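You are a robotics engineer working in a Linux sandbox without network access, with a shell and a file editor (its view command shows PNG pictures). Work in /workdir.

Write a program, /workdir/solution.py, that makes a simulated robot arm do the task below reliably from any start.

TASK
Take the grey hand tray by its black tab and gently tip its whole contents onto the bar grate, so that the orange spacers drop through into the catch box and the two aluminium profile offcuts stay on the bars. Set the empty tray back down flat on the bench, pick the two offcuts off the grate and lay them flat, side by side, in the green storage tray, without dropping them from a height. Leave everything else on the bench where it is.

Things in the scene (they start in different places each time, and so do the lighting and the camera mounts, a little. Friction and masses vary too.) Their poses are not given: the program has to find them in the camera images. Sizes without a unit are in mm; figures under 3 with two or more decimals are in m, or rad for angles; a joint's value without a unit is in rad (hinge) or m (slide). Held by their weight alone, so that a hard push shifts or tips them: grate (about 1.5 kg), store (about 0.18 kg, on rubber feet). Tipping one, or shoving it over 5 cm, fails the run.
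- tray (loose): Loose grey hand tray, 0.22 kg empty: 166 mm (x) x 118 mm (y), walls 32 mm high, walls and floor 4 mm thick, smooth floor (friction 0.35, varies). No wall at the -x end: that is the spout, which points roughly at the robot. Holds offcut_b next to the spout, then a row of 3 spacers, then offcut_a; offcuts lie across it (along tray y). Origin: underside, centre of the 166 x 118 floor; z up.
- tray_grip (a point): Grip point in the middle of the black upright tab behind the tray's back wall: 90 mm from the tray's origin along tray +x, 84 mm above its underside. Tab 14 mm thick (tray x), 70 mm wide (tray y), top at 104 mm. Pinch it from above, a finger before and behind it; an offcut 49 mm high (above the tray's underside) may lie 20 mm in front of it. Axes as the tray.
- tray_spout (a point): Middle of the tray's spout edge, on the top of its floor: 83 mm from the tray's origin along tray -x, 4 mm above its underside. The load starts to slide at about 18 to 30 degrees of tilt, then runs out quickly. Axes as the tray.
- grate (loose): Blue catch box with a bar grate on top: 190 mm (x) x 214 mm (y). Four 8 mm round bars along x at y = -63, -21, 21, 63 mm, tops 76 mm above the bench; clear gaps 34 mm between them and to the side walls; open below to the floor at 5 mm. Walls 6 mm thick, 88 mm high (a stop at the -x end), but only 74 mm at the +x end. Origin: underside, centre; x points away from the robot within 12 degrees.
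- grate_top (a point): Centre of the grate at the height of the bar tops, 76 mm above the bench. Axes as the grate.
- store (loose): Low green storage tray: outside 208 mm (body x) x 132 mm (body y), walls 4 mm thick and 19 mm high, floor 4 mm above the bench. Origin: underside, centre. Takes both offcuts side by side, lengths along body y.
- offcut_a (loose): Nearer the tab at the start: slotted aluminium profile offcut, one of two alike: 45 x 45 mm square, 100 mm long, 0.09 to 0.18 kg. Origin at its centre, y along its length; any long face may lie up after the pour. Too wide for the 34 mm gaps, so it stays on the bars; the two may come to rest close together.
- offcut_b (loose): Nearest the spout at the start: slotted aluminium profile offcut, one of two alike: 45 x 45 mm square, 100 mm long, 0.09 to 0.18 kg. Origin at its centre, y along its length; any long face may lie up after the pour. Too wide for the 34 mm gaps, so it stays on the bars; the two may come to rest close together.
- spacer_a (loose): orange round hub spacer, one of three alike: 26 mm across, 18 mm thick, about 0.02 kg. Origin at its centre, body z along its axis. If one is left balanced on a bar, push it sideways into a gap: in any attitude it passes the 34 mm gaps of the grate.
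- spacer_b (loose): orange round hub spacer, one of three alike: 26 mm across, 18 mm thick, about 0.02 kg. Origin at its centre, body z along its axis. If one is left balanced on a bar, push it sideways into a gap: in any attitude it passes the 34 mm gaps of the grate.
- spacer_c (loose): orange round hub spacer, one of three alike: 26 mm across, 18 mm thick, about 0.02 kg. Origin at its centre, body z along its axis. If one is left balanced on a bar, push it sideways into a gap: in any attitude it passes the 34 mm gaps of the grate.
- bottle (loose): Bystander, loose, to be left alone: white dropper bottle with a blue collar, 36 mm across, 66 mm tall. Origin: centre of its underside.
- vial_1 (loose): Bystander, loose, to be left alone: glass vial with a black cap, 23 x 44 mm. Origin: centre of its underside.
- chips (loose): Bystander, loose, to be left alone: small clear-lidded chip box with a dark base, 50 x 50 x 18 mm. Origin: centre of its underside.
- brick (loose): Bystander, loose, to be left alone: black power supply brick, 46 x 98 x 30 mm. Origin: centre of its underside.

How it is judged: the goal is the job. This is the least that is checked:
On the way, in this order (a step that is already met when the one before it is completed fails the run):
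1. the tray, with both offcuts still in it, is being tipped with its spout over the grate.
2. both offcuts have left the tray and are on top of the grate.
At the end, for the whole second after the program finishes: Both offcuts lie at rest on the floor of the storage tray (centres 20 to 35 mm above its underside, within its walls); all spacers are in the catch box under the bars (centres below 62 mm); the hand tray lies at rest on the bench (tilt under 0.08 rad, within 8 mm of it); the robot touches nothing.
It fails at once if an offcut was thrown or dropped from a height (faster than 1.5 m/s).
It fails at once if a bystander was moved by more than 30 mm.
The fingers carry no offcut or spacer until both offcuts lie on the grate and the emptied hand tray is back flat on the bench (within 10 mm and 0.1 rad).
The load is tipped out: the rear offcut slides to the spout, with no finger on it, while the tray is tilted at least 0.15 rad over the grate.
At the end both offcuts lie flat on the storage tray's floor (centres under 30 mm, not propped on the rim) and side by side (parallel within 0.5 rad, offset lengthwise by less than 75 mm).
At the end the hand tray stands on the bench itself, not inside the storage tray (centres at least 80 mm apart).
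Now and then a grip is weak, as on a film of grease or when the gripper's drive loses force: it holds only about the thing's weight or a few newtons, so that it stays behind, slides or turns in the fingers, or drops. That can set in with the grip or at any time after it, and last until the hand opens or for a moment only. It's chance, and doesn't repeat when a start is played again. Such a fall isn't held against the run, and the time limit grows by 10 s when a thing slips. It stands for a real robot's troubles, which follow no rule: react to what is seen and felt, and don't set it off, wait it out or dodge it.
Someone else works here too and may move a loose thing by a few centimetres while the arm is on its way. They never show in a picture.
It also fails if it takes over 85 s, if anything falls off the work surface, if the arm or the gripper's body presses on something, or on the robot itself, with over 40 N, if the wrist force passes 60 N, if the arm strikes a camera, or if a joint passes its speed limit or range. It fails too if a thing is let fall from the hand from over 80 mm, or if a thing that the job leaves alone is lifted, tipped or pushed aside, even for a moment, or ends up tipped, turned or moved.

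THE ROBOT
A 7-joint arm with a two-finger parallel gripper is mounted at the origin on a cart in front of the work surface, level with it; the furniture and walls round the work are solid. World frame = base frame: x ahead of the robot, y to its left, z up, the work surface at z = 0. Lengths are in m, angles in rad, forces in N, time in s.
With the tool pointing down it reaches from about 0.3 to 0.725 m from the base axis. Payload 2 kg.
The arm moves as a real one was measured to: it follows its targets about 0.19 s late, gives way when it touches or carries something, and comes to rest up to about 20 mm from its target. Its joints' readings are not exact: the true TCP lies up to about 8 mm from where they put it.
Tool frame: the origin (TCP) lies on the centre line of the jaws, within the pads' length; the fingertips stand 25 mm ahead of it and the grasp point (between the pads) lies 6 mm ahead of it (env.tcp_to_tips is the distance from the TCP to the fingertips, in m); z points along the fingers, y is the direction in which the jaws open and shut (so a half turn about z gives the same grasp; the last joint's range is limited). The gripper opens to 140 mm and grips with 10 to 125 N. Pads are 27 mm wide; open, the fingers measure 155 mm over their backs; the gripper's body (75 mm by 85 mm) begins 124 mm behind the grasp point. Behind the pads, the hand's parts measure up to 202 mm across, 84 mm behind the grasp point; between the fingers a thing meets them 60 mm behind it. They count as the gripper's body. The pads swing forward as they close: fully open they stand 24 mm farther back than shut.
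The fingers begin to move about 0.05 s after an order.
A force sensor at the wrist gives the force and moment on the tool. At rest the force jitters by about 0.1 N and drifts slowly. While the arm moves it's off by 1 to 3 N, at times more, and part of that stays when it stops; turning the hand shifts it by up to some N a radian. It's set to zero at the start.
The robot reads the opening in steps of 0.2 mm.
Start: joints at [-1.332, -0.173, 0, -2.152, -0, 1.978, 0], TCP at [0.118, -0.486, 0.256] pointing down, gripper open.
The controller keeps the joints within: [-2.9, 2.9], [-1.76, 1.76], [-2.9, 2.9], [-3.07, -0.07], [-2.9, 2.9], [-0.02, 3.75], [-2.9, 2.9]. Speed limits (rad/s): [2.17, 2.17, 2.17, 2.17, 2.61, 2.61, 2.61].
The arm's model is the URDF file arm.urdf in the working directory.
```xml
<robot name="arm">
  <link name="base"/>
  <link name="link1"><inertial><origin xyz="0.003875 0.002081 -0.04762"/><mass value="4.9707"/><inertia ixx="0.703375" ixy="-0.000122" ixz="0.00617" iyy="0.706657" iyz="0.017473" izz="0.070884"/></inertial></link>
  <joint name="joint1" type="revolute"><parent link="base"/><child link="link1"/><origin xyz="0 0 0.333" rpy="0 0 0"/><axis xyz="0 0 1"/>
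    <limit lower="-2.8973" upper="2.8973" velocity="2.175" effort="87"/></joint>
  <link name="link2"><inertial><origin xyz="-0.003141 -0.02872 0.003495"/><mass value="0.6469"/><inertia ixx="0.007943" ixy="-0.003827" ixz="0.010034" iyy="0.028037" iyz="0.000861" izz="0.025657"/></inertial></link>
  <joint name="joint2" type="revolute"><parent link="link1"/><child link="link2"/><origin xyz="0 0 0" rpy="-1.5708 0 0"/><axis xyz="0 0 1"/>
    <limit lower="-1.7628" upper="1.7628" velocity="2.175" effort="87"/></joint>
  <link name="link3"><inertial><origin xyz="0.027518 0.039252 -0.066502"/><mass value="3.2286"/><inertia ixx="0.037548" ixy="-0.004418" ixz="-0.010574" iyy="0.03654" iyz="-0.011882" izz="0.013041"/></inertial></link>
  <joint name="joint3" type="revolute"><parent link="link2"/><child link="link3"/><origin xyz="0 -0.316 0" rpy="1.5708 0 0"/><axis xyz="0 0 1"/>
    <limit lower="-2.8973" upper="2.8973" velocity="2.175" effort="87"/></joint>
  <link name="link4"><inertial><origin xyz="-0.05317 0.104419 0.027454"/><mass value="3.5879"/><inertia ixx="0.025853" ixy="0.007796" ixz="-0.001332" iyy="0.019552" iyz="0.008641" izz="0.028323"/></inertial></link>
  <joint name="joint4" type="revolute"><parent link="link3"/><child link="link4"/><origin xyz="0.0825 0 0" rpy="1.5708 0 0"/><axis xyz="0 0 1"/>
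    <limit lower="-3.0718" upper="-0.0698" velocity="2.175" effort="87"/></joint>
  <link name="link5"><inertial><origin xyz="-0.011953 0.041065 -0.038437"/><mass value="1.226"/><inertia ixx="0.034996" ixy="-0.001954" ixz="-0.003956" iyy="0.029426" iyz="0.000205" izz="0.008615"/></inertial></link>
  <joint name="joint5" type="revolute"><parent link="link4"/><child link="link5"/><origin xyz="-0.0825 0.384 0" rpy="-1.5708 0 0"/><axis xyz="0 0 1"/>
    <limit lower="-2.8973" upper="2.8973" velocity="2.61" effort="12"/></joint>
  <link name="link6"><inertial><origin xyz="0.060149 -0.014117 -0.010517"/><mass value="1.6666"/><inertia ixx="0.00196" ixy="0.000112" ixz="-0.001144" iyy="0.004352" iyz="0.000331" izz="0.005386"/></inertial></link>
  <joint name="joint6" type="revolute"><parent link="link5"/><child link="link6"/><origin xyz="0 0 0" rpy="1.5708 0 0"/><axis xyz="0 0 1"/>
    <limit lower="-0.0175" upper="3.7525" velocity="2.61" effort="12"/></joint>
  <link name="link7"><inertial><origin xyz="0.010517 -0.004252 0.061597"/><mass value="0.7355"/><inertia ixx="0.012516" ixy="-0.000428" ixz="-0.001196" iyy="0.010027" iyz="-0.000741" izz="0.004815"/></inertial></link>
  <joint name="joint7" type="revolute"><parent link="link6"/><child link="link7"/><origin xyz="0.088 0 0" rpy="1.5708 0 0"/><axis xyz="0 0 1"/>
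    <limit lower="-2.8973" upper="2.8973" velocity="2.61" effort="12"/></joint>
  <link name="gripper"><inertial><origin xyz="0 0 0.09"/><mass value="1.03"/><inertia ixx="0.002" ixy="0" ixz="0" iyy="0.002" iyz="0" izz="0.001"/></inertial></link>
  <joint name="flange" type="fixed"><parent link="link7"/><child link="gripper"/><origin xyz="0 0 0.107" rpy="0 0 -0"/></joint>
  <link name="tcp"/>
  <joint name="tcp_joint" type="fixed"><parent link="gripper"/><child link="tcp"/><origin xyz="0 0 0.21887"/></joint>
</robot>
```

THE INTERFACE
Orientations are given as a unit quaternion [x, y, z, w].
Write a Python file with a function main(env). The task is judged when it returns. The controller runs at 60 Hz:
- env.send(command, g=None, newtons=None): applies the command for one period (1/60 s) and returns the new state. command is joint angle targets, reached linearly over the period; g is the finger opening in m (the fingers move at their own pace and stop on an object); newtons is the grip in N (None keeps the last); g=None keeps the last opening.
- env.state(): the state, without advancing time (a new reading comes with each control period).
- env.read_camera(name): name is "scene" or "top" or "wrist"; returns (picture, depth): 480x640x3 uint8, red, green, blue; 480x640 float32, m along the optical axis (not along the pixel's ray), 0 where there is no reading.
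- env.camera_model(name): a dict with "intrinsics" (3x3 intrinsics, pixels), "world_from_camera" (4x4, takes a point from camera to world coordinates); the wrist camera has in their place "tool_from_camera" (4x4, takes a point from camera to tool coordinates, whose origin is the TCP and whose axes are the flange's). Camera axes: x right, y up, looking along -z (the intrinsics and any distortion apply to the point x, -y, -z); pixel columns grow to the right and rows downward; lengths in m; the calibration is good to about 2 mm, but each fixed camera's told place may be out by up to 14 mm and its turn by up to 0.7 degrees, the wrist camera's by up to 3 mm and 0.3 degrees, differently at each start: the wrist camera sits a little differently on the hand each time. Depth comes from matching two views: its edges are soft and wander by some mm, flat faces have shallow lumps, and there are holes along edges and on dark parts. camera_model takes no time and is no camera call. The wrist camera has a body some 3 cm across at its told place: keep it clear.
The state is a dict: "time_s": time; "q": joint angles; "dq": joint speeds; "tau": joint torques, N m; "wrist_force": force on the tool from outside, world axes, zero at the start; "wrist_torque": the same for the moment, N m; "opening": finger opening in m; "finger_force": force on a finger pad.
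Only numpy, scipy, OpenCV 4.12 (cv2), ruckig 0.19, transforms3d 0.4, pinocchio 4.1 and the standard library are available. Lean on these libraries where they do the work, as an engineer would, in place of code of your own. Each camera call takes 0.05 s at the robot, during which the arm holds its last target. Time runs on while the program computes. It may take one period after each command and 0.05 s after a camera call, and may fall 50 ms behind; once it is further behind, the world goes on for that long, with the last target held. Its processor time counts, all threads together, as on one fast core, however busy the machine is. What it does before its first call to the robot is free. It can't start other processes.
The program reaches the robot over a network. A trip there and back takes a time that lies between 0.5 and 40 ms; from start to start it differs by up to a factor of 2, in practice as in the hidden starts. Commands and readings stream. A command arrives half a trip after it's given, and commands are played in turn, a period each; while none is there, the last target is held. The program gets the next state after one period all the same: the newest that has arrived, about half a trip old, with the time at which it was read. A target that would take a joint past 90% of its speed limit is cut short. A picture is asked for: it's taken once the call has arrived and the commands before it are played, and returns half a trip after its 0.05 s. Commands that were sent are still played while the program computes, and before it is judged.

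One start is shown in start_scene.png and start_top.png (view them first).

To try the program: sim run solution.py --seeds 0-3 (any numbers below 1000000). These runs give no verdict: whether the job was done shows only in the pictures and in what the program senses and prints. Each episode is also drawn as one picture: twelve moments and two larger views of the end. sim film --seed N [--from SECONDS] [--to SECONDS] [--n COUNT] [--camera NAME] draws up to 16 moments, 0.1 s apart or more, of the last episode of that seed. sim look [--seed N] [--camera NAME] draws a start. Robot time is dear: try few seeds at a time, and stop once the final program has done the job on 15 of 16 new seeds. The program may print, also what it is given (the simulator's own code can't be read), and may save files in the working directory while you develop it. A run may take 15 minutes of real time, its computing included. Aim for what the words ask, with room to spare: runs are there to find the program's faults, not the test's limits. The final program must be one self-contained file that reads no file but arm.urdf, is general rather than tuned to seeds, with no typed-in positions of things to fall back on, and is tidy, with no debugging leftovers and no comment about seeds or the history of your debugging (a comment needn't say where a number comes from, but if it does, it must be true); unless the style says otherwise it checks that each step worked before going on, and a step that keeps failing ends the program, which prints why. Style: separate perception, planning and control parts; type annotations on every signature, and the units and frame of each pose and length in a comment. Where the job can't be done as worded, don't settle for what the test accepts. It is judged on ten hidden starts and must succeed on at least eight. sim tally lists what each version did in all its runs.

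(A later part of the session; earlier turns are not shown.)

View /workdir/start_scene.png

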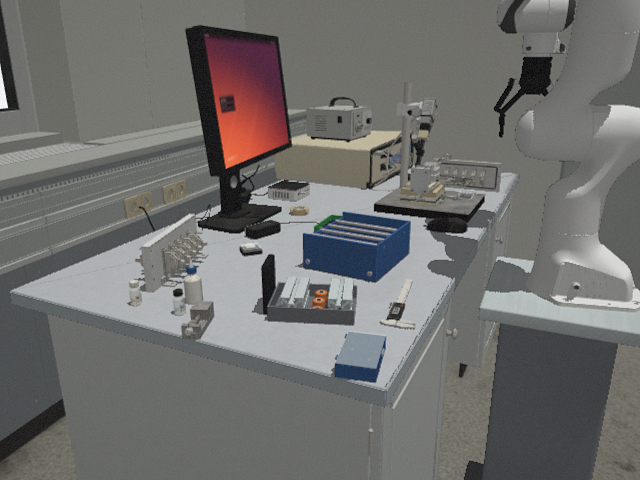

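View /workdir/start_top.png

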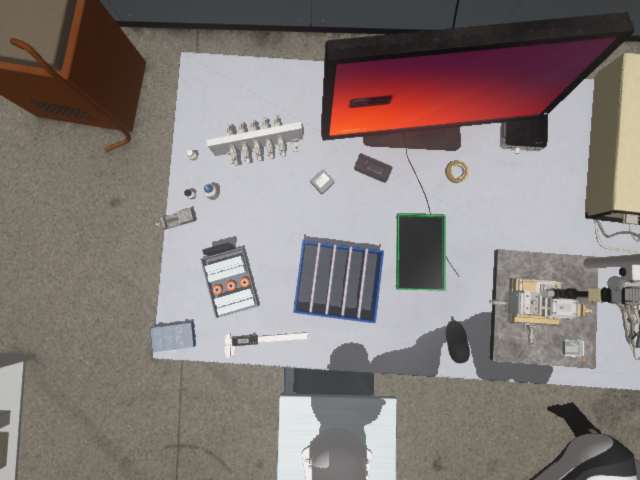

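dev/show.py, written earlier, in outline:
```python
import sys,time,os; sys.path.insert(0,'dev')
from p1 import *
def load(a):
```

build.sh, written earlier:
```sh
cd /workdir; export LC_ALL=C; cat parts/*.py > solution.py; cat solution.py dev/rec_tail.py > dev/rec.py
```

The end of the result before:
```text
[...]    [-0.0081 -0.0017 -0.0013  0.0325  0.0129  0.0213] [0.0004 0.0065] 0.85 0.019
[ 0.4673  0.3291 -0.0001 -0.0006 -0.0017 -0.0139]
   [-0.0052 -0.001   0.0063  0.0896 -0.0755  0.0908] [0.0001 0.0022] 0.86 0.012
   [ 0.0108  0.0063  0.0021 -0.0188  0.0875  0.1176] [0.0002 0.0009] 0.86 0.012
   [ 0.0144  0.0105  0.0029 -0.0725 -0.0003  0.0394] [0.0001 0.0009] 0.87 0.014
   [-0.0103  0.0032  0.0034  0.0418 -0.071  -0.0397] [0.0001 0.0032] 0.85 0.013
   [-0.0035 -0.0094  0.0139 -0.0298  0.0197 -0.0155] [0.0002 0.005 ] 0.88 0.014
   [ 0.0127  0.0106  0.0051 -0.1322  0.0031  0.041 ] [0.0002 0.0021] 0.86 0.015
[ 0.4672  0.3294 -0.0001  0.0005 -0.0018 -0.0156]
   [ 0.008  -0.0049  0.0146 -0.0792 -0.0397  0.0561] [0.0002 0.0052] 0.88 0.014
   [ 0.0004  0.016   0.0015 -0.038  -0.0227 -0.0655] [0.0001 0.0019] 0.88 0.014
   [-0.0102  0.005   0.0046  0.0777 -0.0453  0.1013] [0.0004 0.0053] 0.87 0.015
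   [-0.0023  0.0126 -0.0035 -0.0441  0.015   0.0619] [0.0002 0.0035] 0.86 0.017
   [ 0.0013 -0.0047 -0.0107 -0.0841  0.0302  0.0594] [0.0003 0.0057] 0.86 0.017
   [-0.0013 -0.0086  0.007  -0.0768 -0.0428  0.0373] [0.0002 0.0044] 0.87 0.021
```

```bash
cd /workdir; sed -i 's/best_share > 0.7:/best_share > 0.78:/; s/None, 0.55/None, 0.65/' parts/1_perception.py; sed -i 's/share < 0.5 /share < 0.65 /; s/share < 0.5:/share < 0.65:/' parts/4_task.py; sh dev/build.sh; time sim run dev/rec.py --seeds 0; python dev/show.py -1
```

View /workdir/data/m.png

View /workdir/data/m2.png

```text
seed 0: ran (49.86 s, 0.75 s of it while the program computed)
  peaks (forces smoothed over 0.04 s; joint_speed as a share of its limit): {'wrist_N': 7.15, 'joint_speed': 0.58}
  printed:
      7.9 s  holding the tray
     18.1 s  the tray is empty
     24.5 s  the tray is back on the bench
    []
     36.0 s  1 stored
    []
     46.8 s  2 stored
    []
     48.3 s  done
    /workdir/data/rec_9215808377.pkl
seed 0 drawn, picture: /workdir/pics/film_6_0.png
1 run
0 4.0 tray [ 0.4665  0.3272 -0.0001 -0.0008  0.0019 -0.005 ] 0.84 inhand [ 0.0286 -0.0289 -0.1275 -0.0014  0.002  -0.3242] grate [ 0.4872  0.0147 -0.2048]
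1 5.2 tray [ 0.4673  0.3294 -0.     -0.0015 -0.0012 -0.0168] 0.85 inhand [-0.0032  0.0016 -0.0617  0.003  -0.0048  0.0012] grate [ 0.4851  0.0192 -0.1676]
2 6.3 tray [ 0.4672  0.3293 -0.0002  0.0011 -0.0007 -0.0137] 0.88 inhand [-0.0021  0.0013  0.0011 -0.0043 -0.0017  0.0011] grate 
3 7.9 tray [ 0.4679  0.3302  0.0198  0.0017 -0.0149 -0.0118] 0.87 inhand [-0.0023  0.0019  0.0013  0.0077 -0.0022  0.0027] grate 
4 10.9 tray [ 0.538   0.0082  0.1033  0.0114 -0.0064 -0.1671] 0.86 inhand [-0.0021  0.0021  0.0012  0.0123 -0.0121  0.0005] grate [ 0.4889  0.0143 -0.2103]
5 12.4 tray [ 0.537   0.0059  0.1006 -0.001  -0.1927 -0.2102] 0.88 inhand [-0.0021  0.0017  0.001   0.0051  0.0026 -0.0006] grate [ 0.4886  0.0157 -0.2084]
6 18.1 tray [ 0.6241 -0.0136  0.1868  0.0009 -0.6487 -0.2121] 0.97 inhand [-0.0016  0.0037  0.0004  0.0221 -0.0024 -0.0016] grate [ 0.4943  0.0187 -0.2068]
7 21.6 tray [ 0.4782  0.3285  0.021   0.0019  0.0199 -0.0126] 0.97 inhand [-0.0021  0.0024  0.0025 -0.0119 -0.0021 -0.0013] grate 
8 24.5 tray [ 0.4779  0.3267 -0.     -0.0021 -0.     -0.0142] 0.95 inhand [-0.0031  0.0046 -0.06    0.0009  0.0003  0.0027] grate [ 0.4803  0.0177 -0.1979]
9 27.1 tray [ 0.4822  0.3251  0.     -0.0015 -0.0008 -0.0177] 0.97 inhand [-0.3093 -0.0788 -0.1266  0.0048 -0.0014  1.7543] grate [ 0.4923  0.0144 -0.206 ]
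     off [ 0.4254  0.0281  0.0984 -0.0033  0.0028 -0.2226]
     off [ 0.492   0.0077  0.0986 -0.0003  0.0027 -0.1979]
10 28.2 tray [ 0.4812  0.3264  0.0003  0.0183  0.0027 -0.0134] 0.96 inhand [-0.3155 -0.0756 -0.0636 -0.0155 -0.0017  1.7608] grate [ 0.4923  0.0151 -0.2047]
     off [ 0.4251  0.0287  0.0985 -0.0001  0.0073 -0.2067]
     off [ 0.4923  0.0088  0.0985  0.0007  0.0032 -0.2036]
11 32.1 tray [ 0.4773  0.3269 -0.      0.0007 -0.0004 -0.0169] 0.0 inhand  grate [ 0.4938  0.0147 -0.2028]
     off [ 0.6009 -0.2127  0.0797  0.0053 -0.0008  0.0352]
12 36.0 tray [ 0.4773  0.3269 -0.      0.0007 -0.0004 -0.0169] 0.0 inhand  grate [ 0.4927  0.0146 -0.209 ]
     off [ 0.6001 -0.213   0.0266  0.0013 -0.0018  0.0402]
13 37.6 tray [ 0.4818  0.3255 -0.0001  0.0015  0.0005 -0.0079] 0.98 inhand [-0.3145 -0.0686 -0.1273 -0.0097  0.0081  1.7674] grate [ 0.4925  0.0146 -0.2071]
     off [ 0.426   0.0274  0.0984  0.0024  0.0038 -0.2086]
14 38.8 tray [ 0.4808  0.3258 -0.0001 -0.0031 -0.0013 -0.0093] 0.97 inhand [-0.2994 -0.1442 -0.0582  0.0018 -0.0068  1.7687] grate [ 0.492   0.0154 -0.2017]
     off [ 0.4266  0.0267  0.0984 -0.002   0.002  -0.2073]
15 42.5 tray [ 0.4773  0.3269 -0.      0.0007 -0.0004 -0.0169] 0.0 inhand  grate [ 0.4924  0.0148 -0.2036]
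     off [ 0.5324 -0.2163  0.0801 -0.0035 -0.002   0.0285]
     off [ 0.6008 -0.2131  0.0268 -0.0023  0.0018  0.0414]
16 46.8 tray [ 0.4773  0.3269 -0.      0.0007 -0.0004 -0.0169] 0.0 inhand  grate [ 0.4922  0.0145 -0.2082]
     off [ 0.5289 -0.2181  0.0266 -0.0012  0.0082  0.0448]
     off [ 0.5999 -0.2151  0.0267  0.003  -0.001   0.0438]
17 48.3 tray [ 0.4823  0.3254 -0.0001  0.0014  0.0013 -0.011 ] 0.97 inhand [-0.3134 -0.0668 -0.1256 -0.0105  0.0042  1.7685] grate [ 0.4924  0.0148 -0.2055]
     off [ 0.5291 -0.2191  0.0266  0.0049  0.0064  0.0387]

real	1m27.548s
user	0m0.024s
sys	0m0.008s
```

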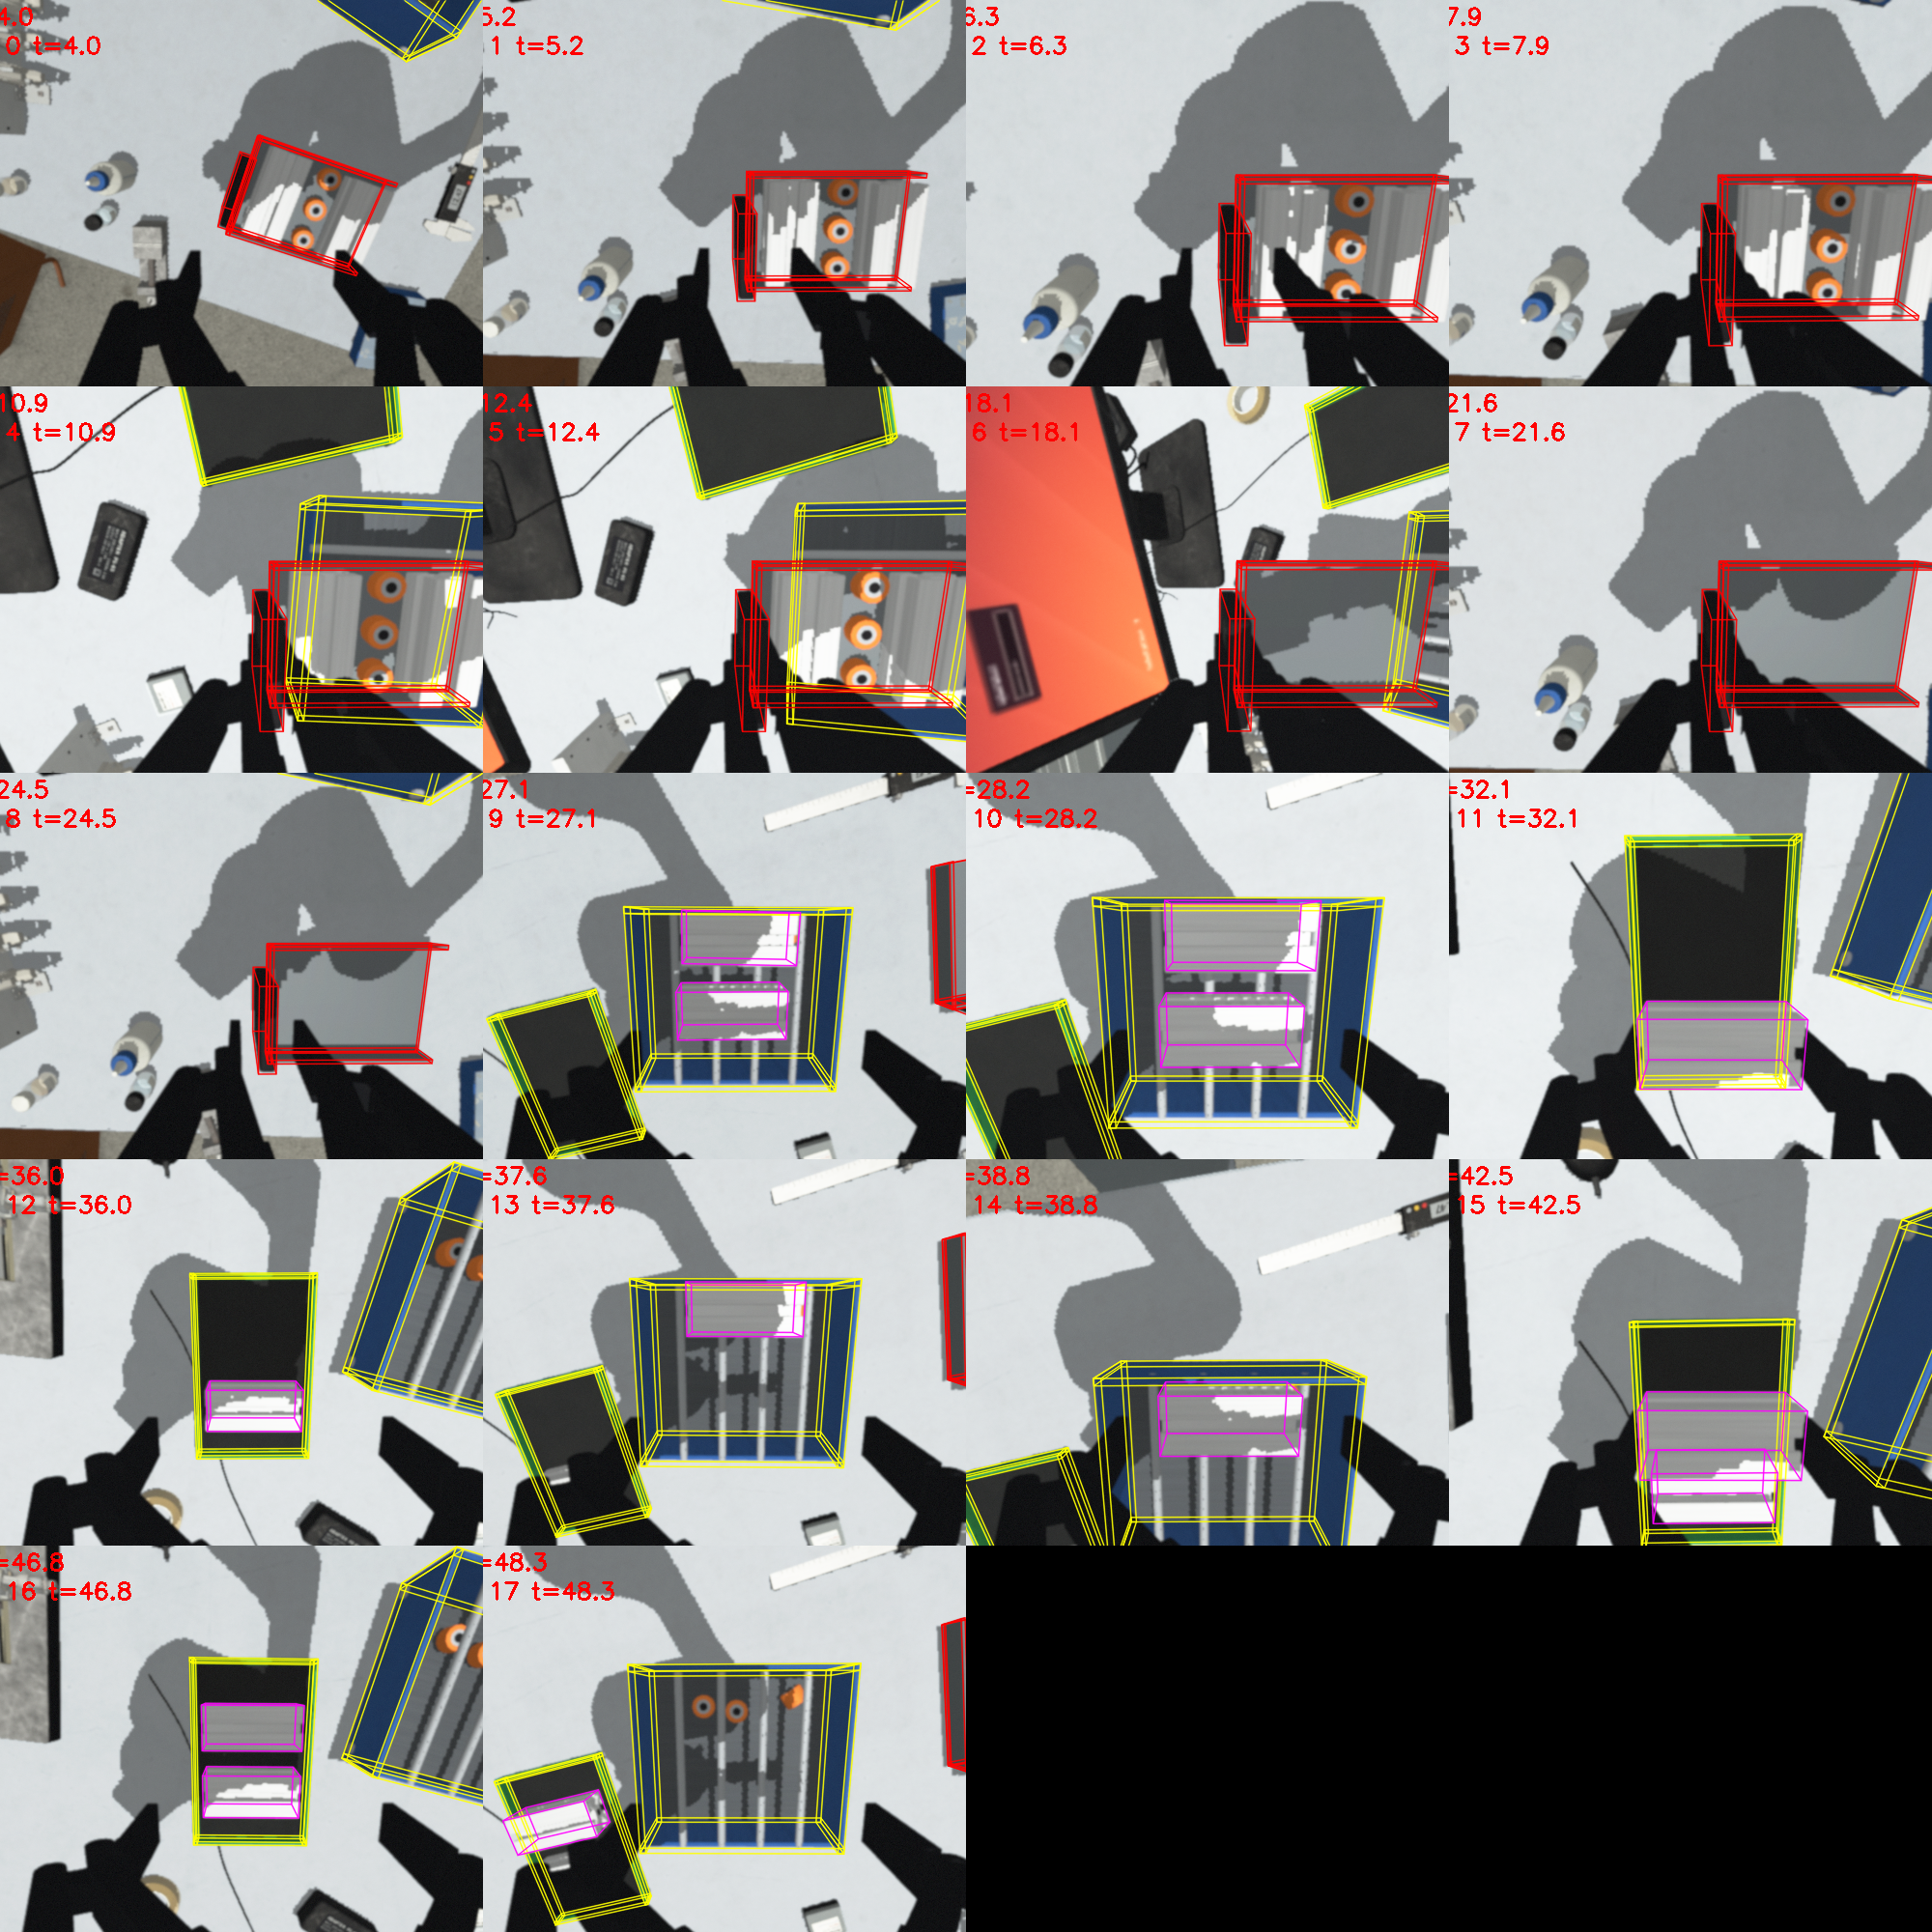

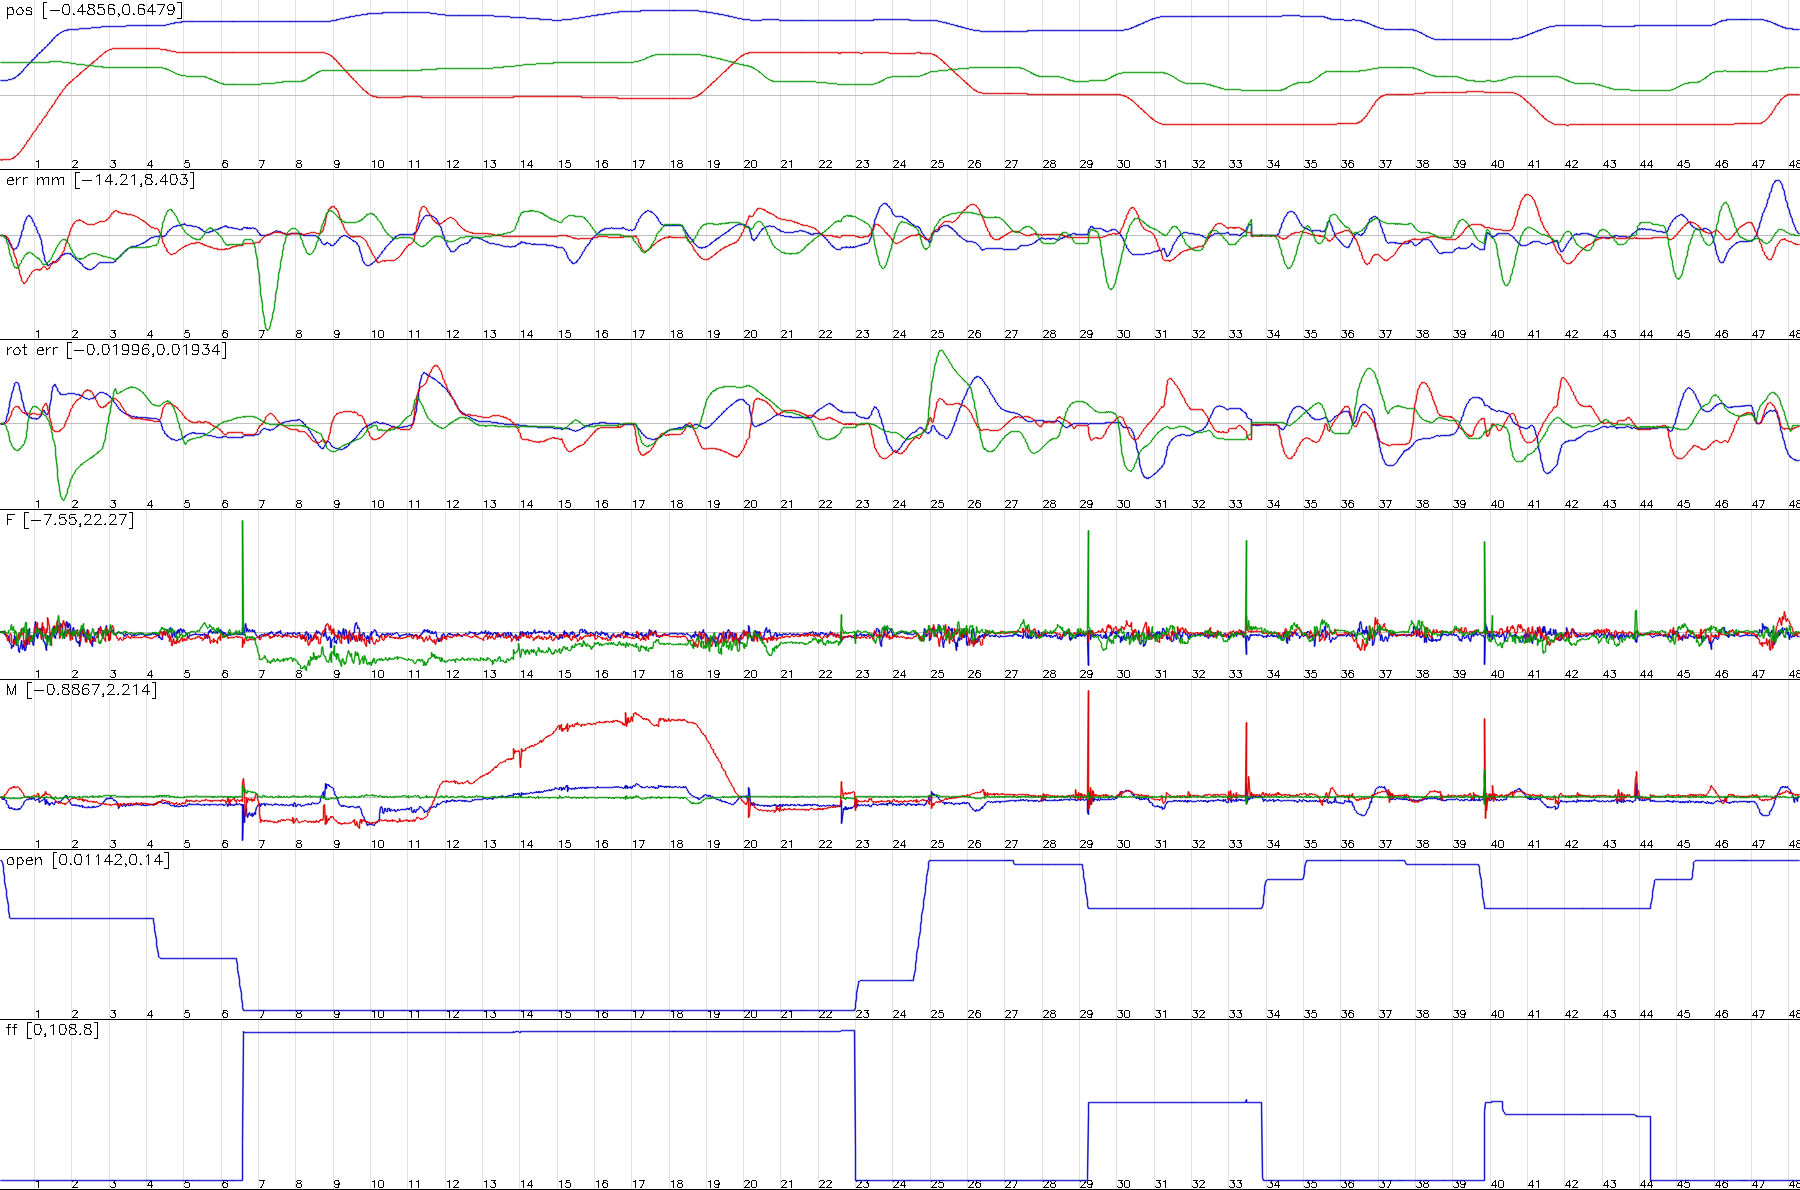

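```bash
cd /workdir; sim film --seed 0 --from 13.2 --to 17.7 --n 16 --camera wrist; time sim run dev/rec.py --seeds 1-4
```

```text
picture: /workdir/pics/part_0_0.png
seed 1: ran (6.43 s)
  peaks (forces smoothed over 0.04 s; joint_speed as a share of its limit): {'wrist_N': 2.51, 'joint_speed': 0.56}
  printed:
      5.1 s  emptying the tray: the tray is not in sight
    Stopped: no recovery yet
    /workdir/data/rec_9215850876.pkl
seed 2: ran (50.89 s, 0.4 s of it while the program computed)
  peaks (forces smoothed over 0.04 s; joint_speed as a share of its limit): {'wrist_N': 8.44, 'joint_speed': 0.59}; upsets: ['grate was moved 19 mm at 25.6 s']
  printed:
      7.7 s  holding the tray
     17.8 s  the tray is empty
     24.0 s  the tray is back on the bench
    []
     36.3 s  1 stored
    []
     47.7 s  2 stored
    []
     49.4 s  done
    /workdir/data/rec_9215920086.pkl
seed 3: ran (49.65 s, 0.66 s of it while the program computed)
  peaks (forces smoothed over 0.04 s; joint_speed as a share of its limit): {'wrist_N': 7.79, 'joint_speed': 0.56}; upsets: ['grate was moved 25 mm at 1.3 s']
  printed:
      7.3 s  holding the tray
     17.7 s  the tray is empty
     23.2 s  the tray is back on the bench
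    []
     35.4 s  1 stored
    []
     46.4 s  2 stored
    []
     48.1 s  done
    /workdir/data/rec_9215913033.pkl
seed 4: ran (51.53 s, 0.63 s of it while the program computed)
  peaks (forces smoothed over 0.04 s; joint_speed as a share of its limit): {'wrist_N': 7.96, 'joint_speed': 0.57}
  printed:
      7.8 s  holding the tray
     17.8 s  the tray is empty
     23.9 s  the tray is back on the bench
    []
     36.7 s  1 stored
    []
     48.5 s  2 stored
    []
     50.1 s  done
    /workdir/data/rec_9215921366.pkl
seed 1 drawn, picture: /workdir/pics/film_10_1.png
seed 2 drawn, picture: /workdir/pics/film_10_2.png
seed 3 drawn, picture: /workdir/pics/film_10_3.png
seed 4 drawn, picture: /workdir/pics/film_10_4.png
4 run

real	1m35.580s
user	0m0.043s
sys	0m0.008s
```

View /workdir/pics/part_0_0.png

```bash
cd /workdir; python dev/show.py 9215850876; python - <<'E'
import sys; sys.path.insert(0,'dev')
from show import *
for f in sorted(glob.glob('data/rec_*'))[1:]:
  R=pickle.load(open(f,'rb')); S=[s for s in R['shots'] if s['name']=='wrist']; s=S[0]
  v=view(R,s); k=(v.height>.09)&(v.height<.11)&near(v.points,s['known'][2][:3,3],.15)
  m=R['cams']['wrist']; P=cloud(s['dep'],m['intrinsics'],v.camera); kk=(P[...,2]>.095)&(P[...,2]<.11)&(np.linalg.norm(P[...,:2]-s['known'][2][:2,3],axis=2)<.15)
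  hsv=cv2.cvtColor(s['rgb'],cv2.COLOR_RGB2HSV)
  print(f,k.sum(),(k&v.black).sum(),np.percentile(hsv[kk],[5,25,50,75,95],axis=0).T.astype(int).tolist())
E
```

View /workdir/data/m.png

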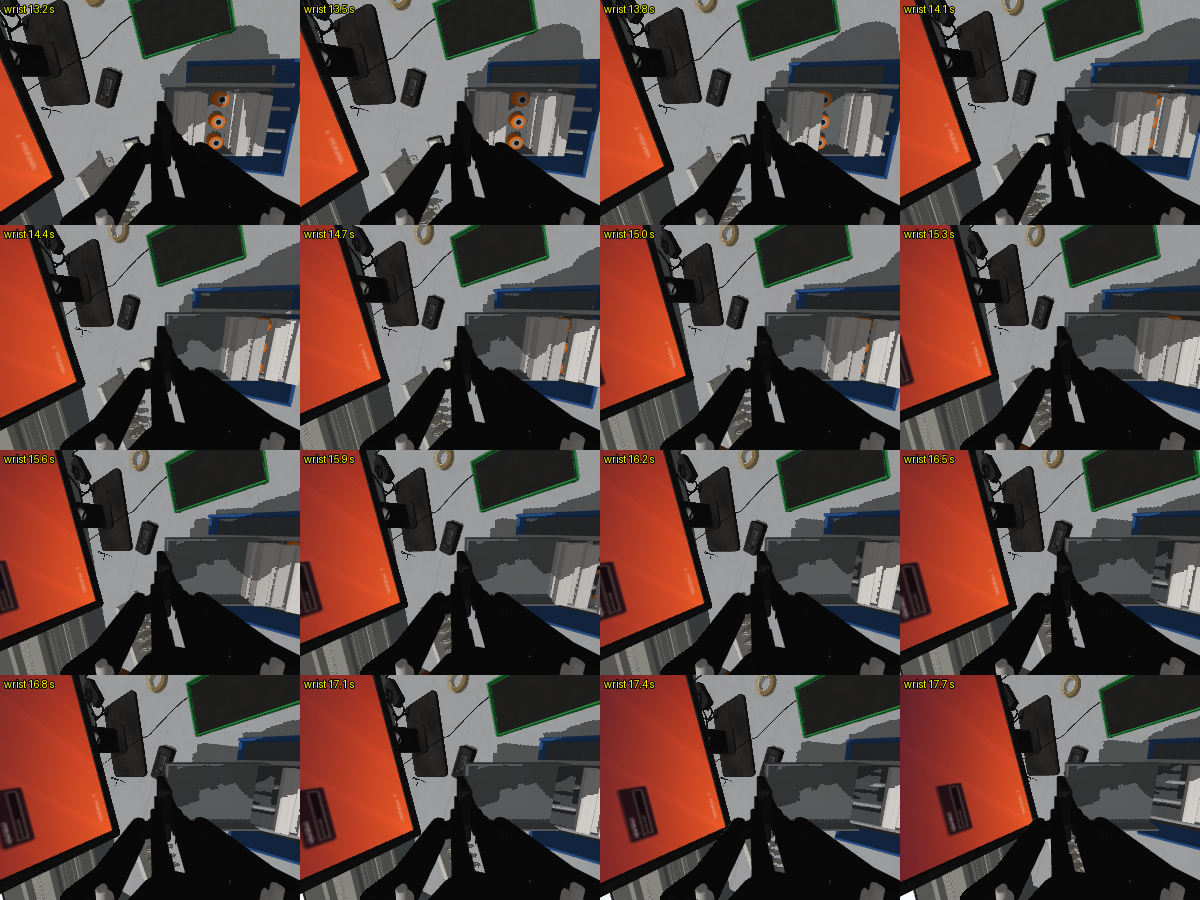

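```text
0 3.8 tray [ 0.4698  0.2746 -0.0002  0.0003  0.0004  0.2694] 0.83 inhand [ 0.0274 -0.0398 -0.1273  0.0003  0.0015 -0.0291] grate [0.4842 0.0473 0.181 ]
1 5.1 tray [ 0.4687  0.2788 -0.0002  0.0026 -0.0009  0.2669] 0.84 inhand [ 0.0217 -0.0385 -0.2319  0.0012 -0.0012 -0.0252] grate [0.4805 0.0456 0.1643]
data/rec_9215660079.pkl 1029 1006 [[0, 75, 105, 123, 150], [0, 13, 23, 33, 49], [17, 19, 21, 22, 29]]
data/rec_9215808377.pkl 927 918 [[0, 75, 102, 120, 150], [0, 13, 24, 33, 49], [17, 19, 21, 22, 25]]
data/rec_9215850876.pkl 1119 0 [[10, 18, 23, 30, 38], [7, 10, 11, 13, 16], [59, 64, 69, 74, 84]]
data/rec_9215913033.pkl 871 855 [[0, 45, 90, 130, 160], [0, 10, 17, 21, 33], [21, 24, 25, 27, 33]]
data/rec_9215920086.pkl 1002 778 [[0, 0, 60, 105, 150], [0, 4, 6, 9, 18], [25, 40, 47, 54, 62]]
data/rec_9215921366.pkl 1087 795 [[0, 90, 105, 120, 135], [0, 5, 6, 10, 14], [44, 46, 50, 55, 62]]
```

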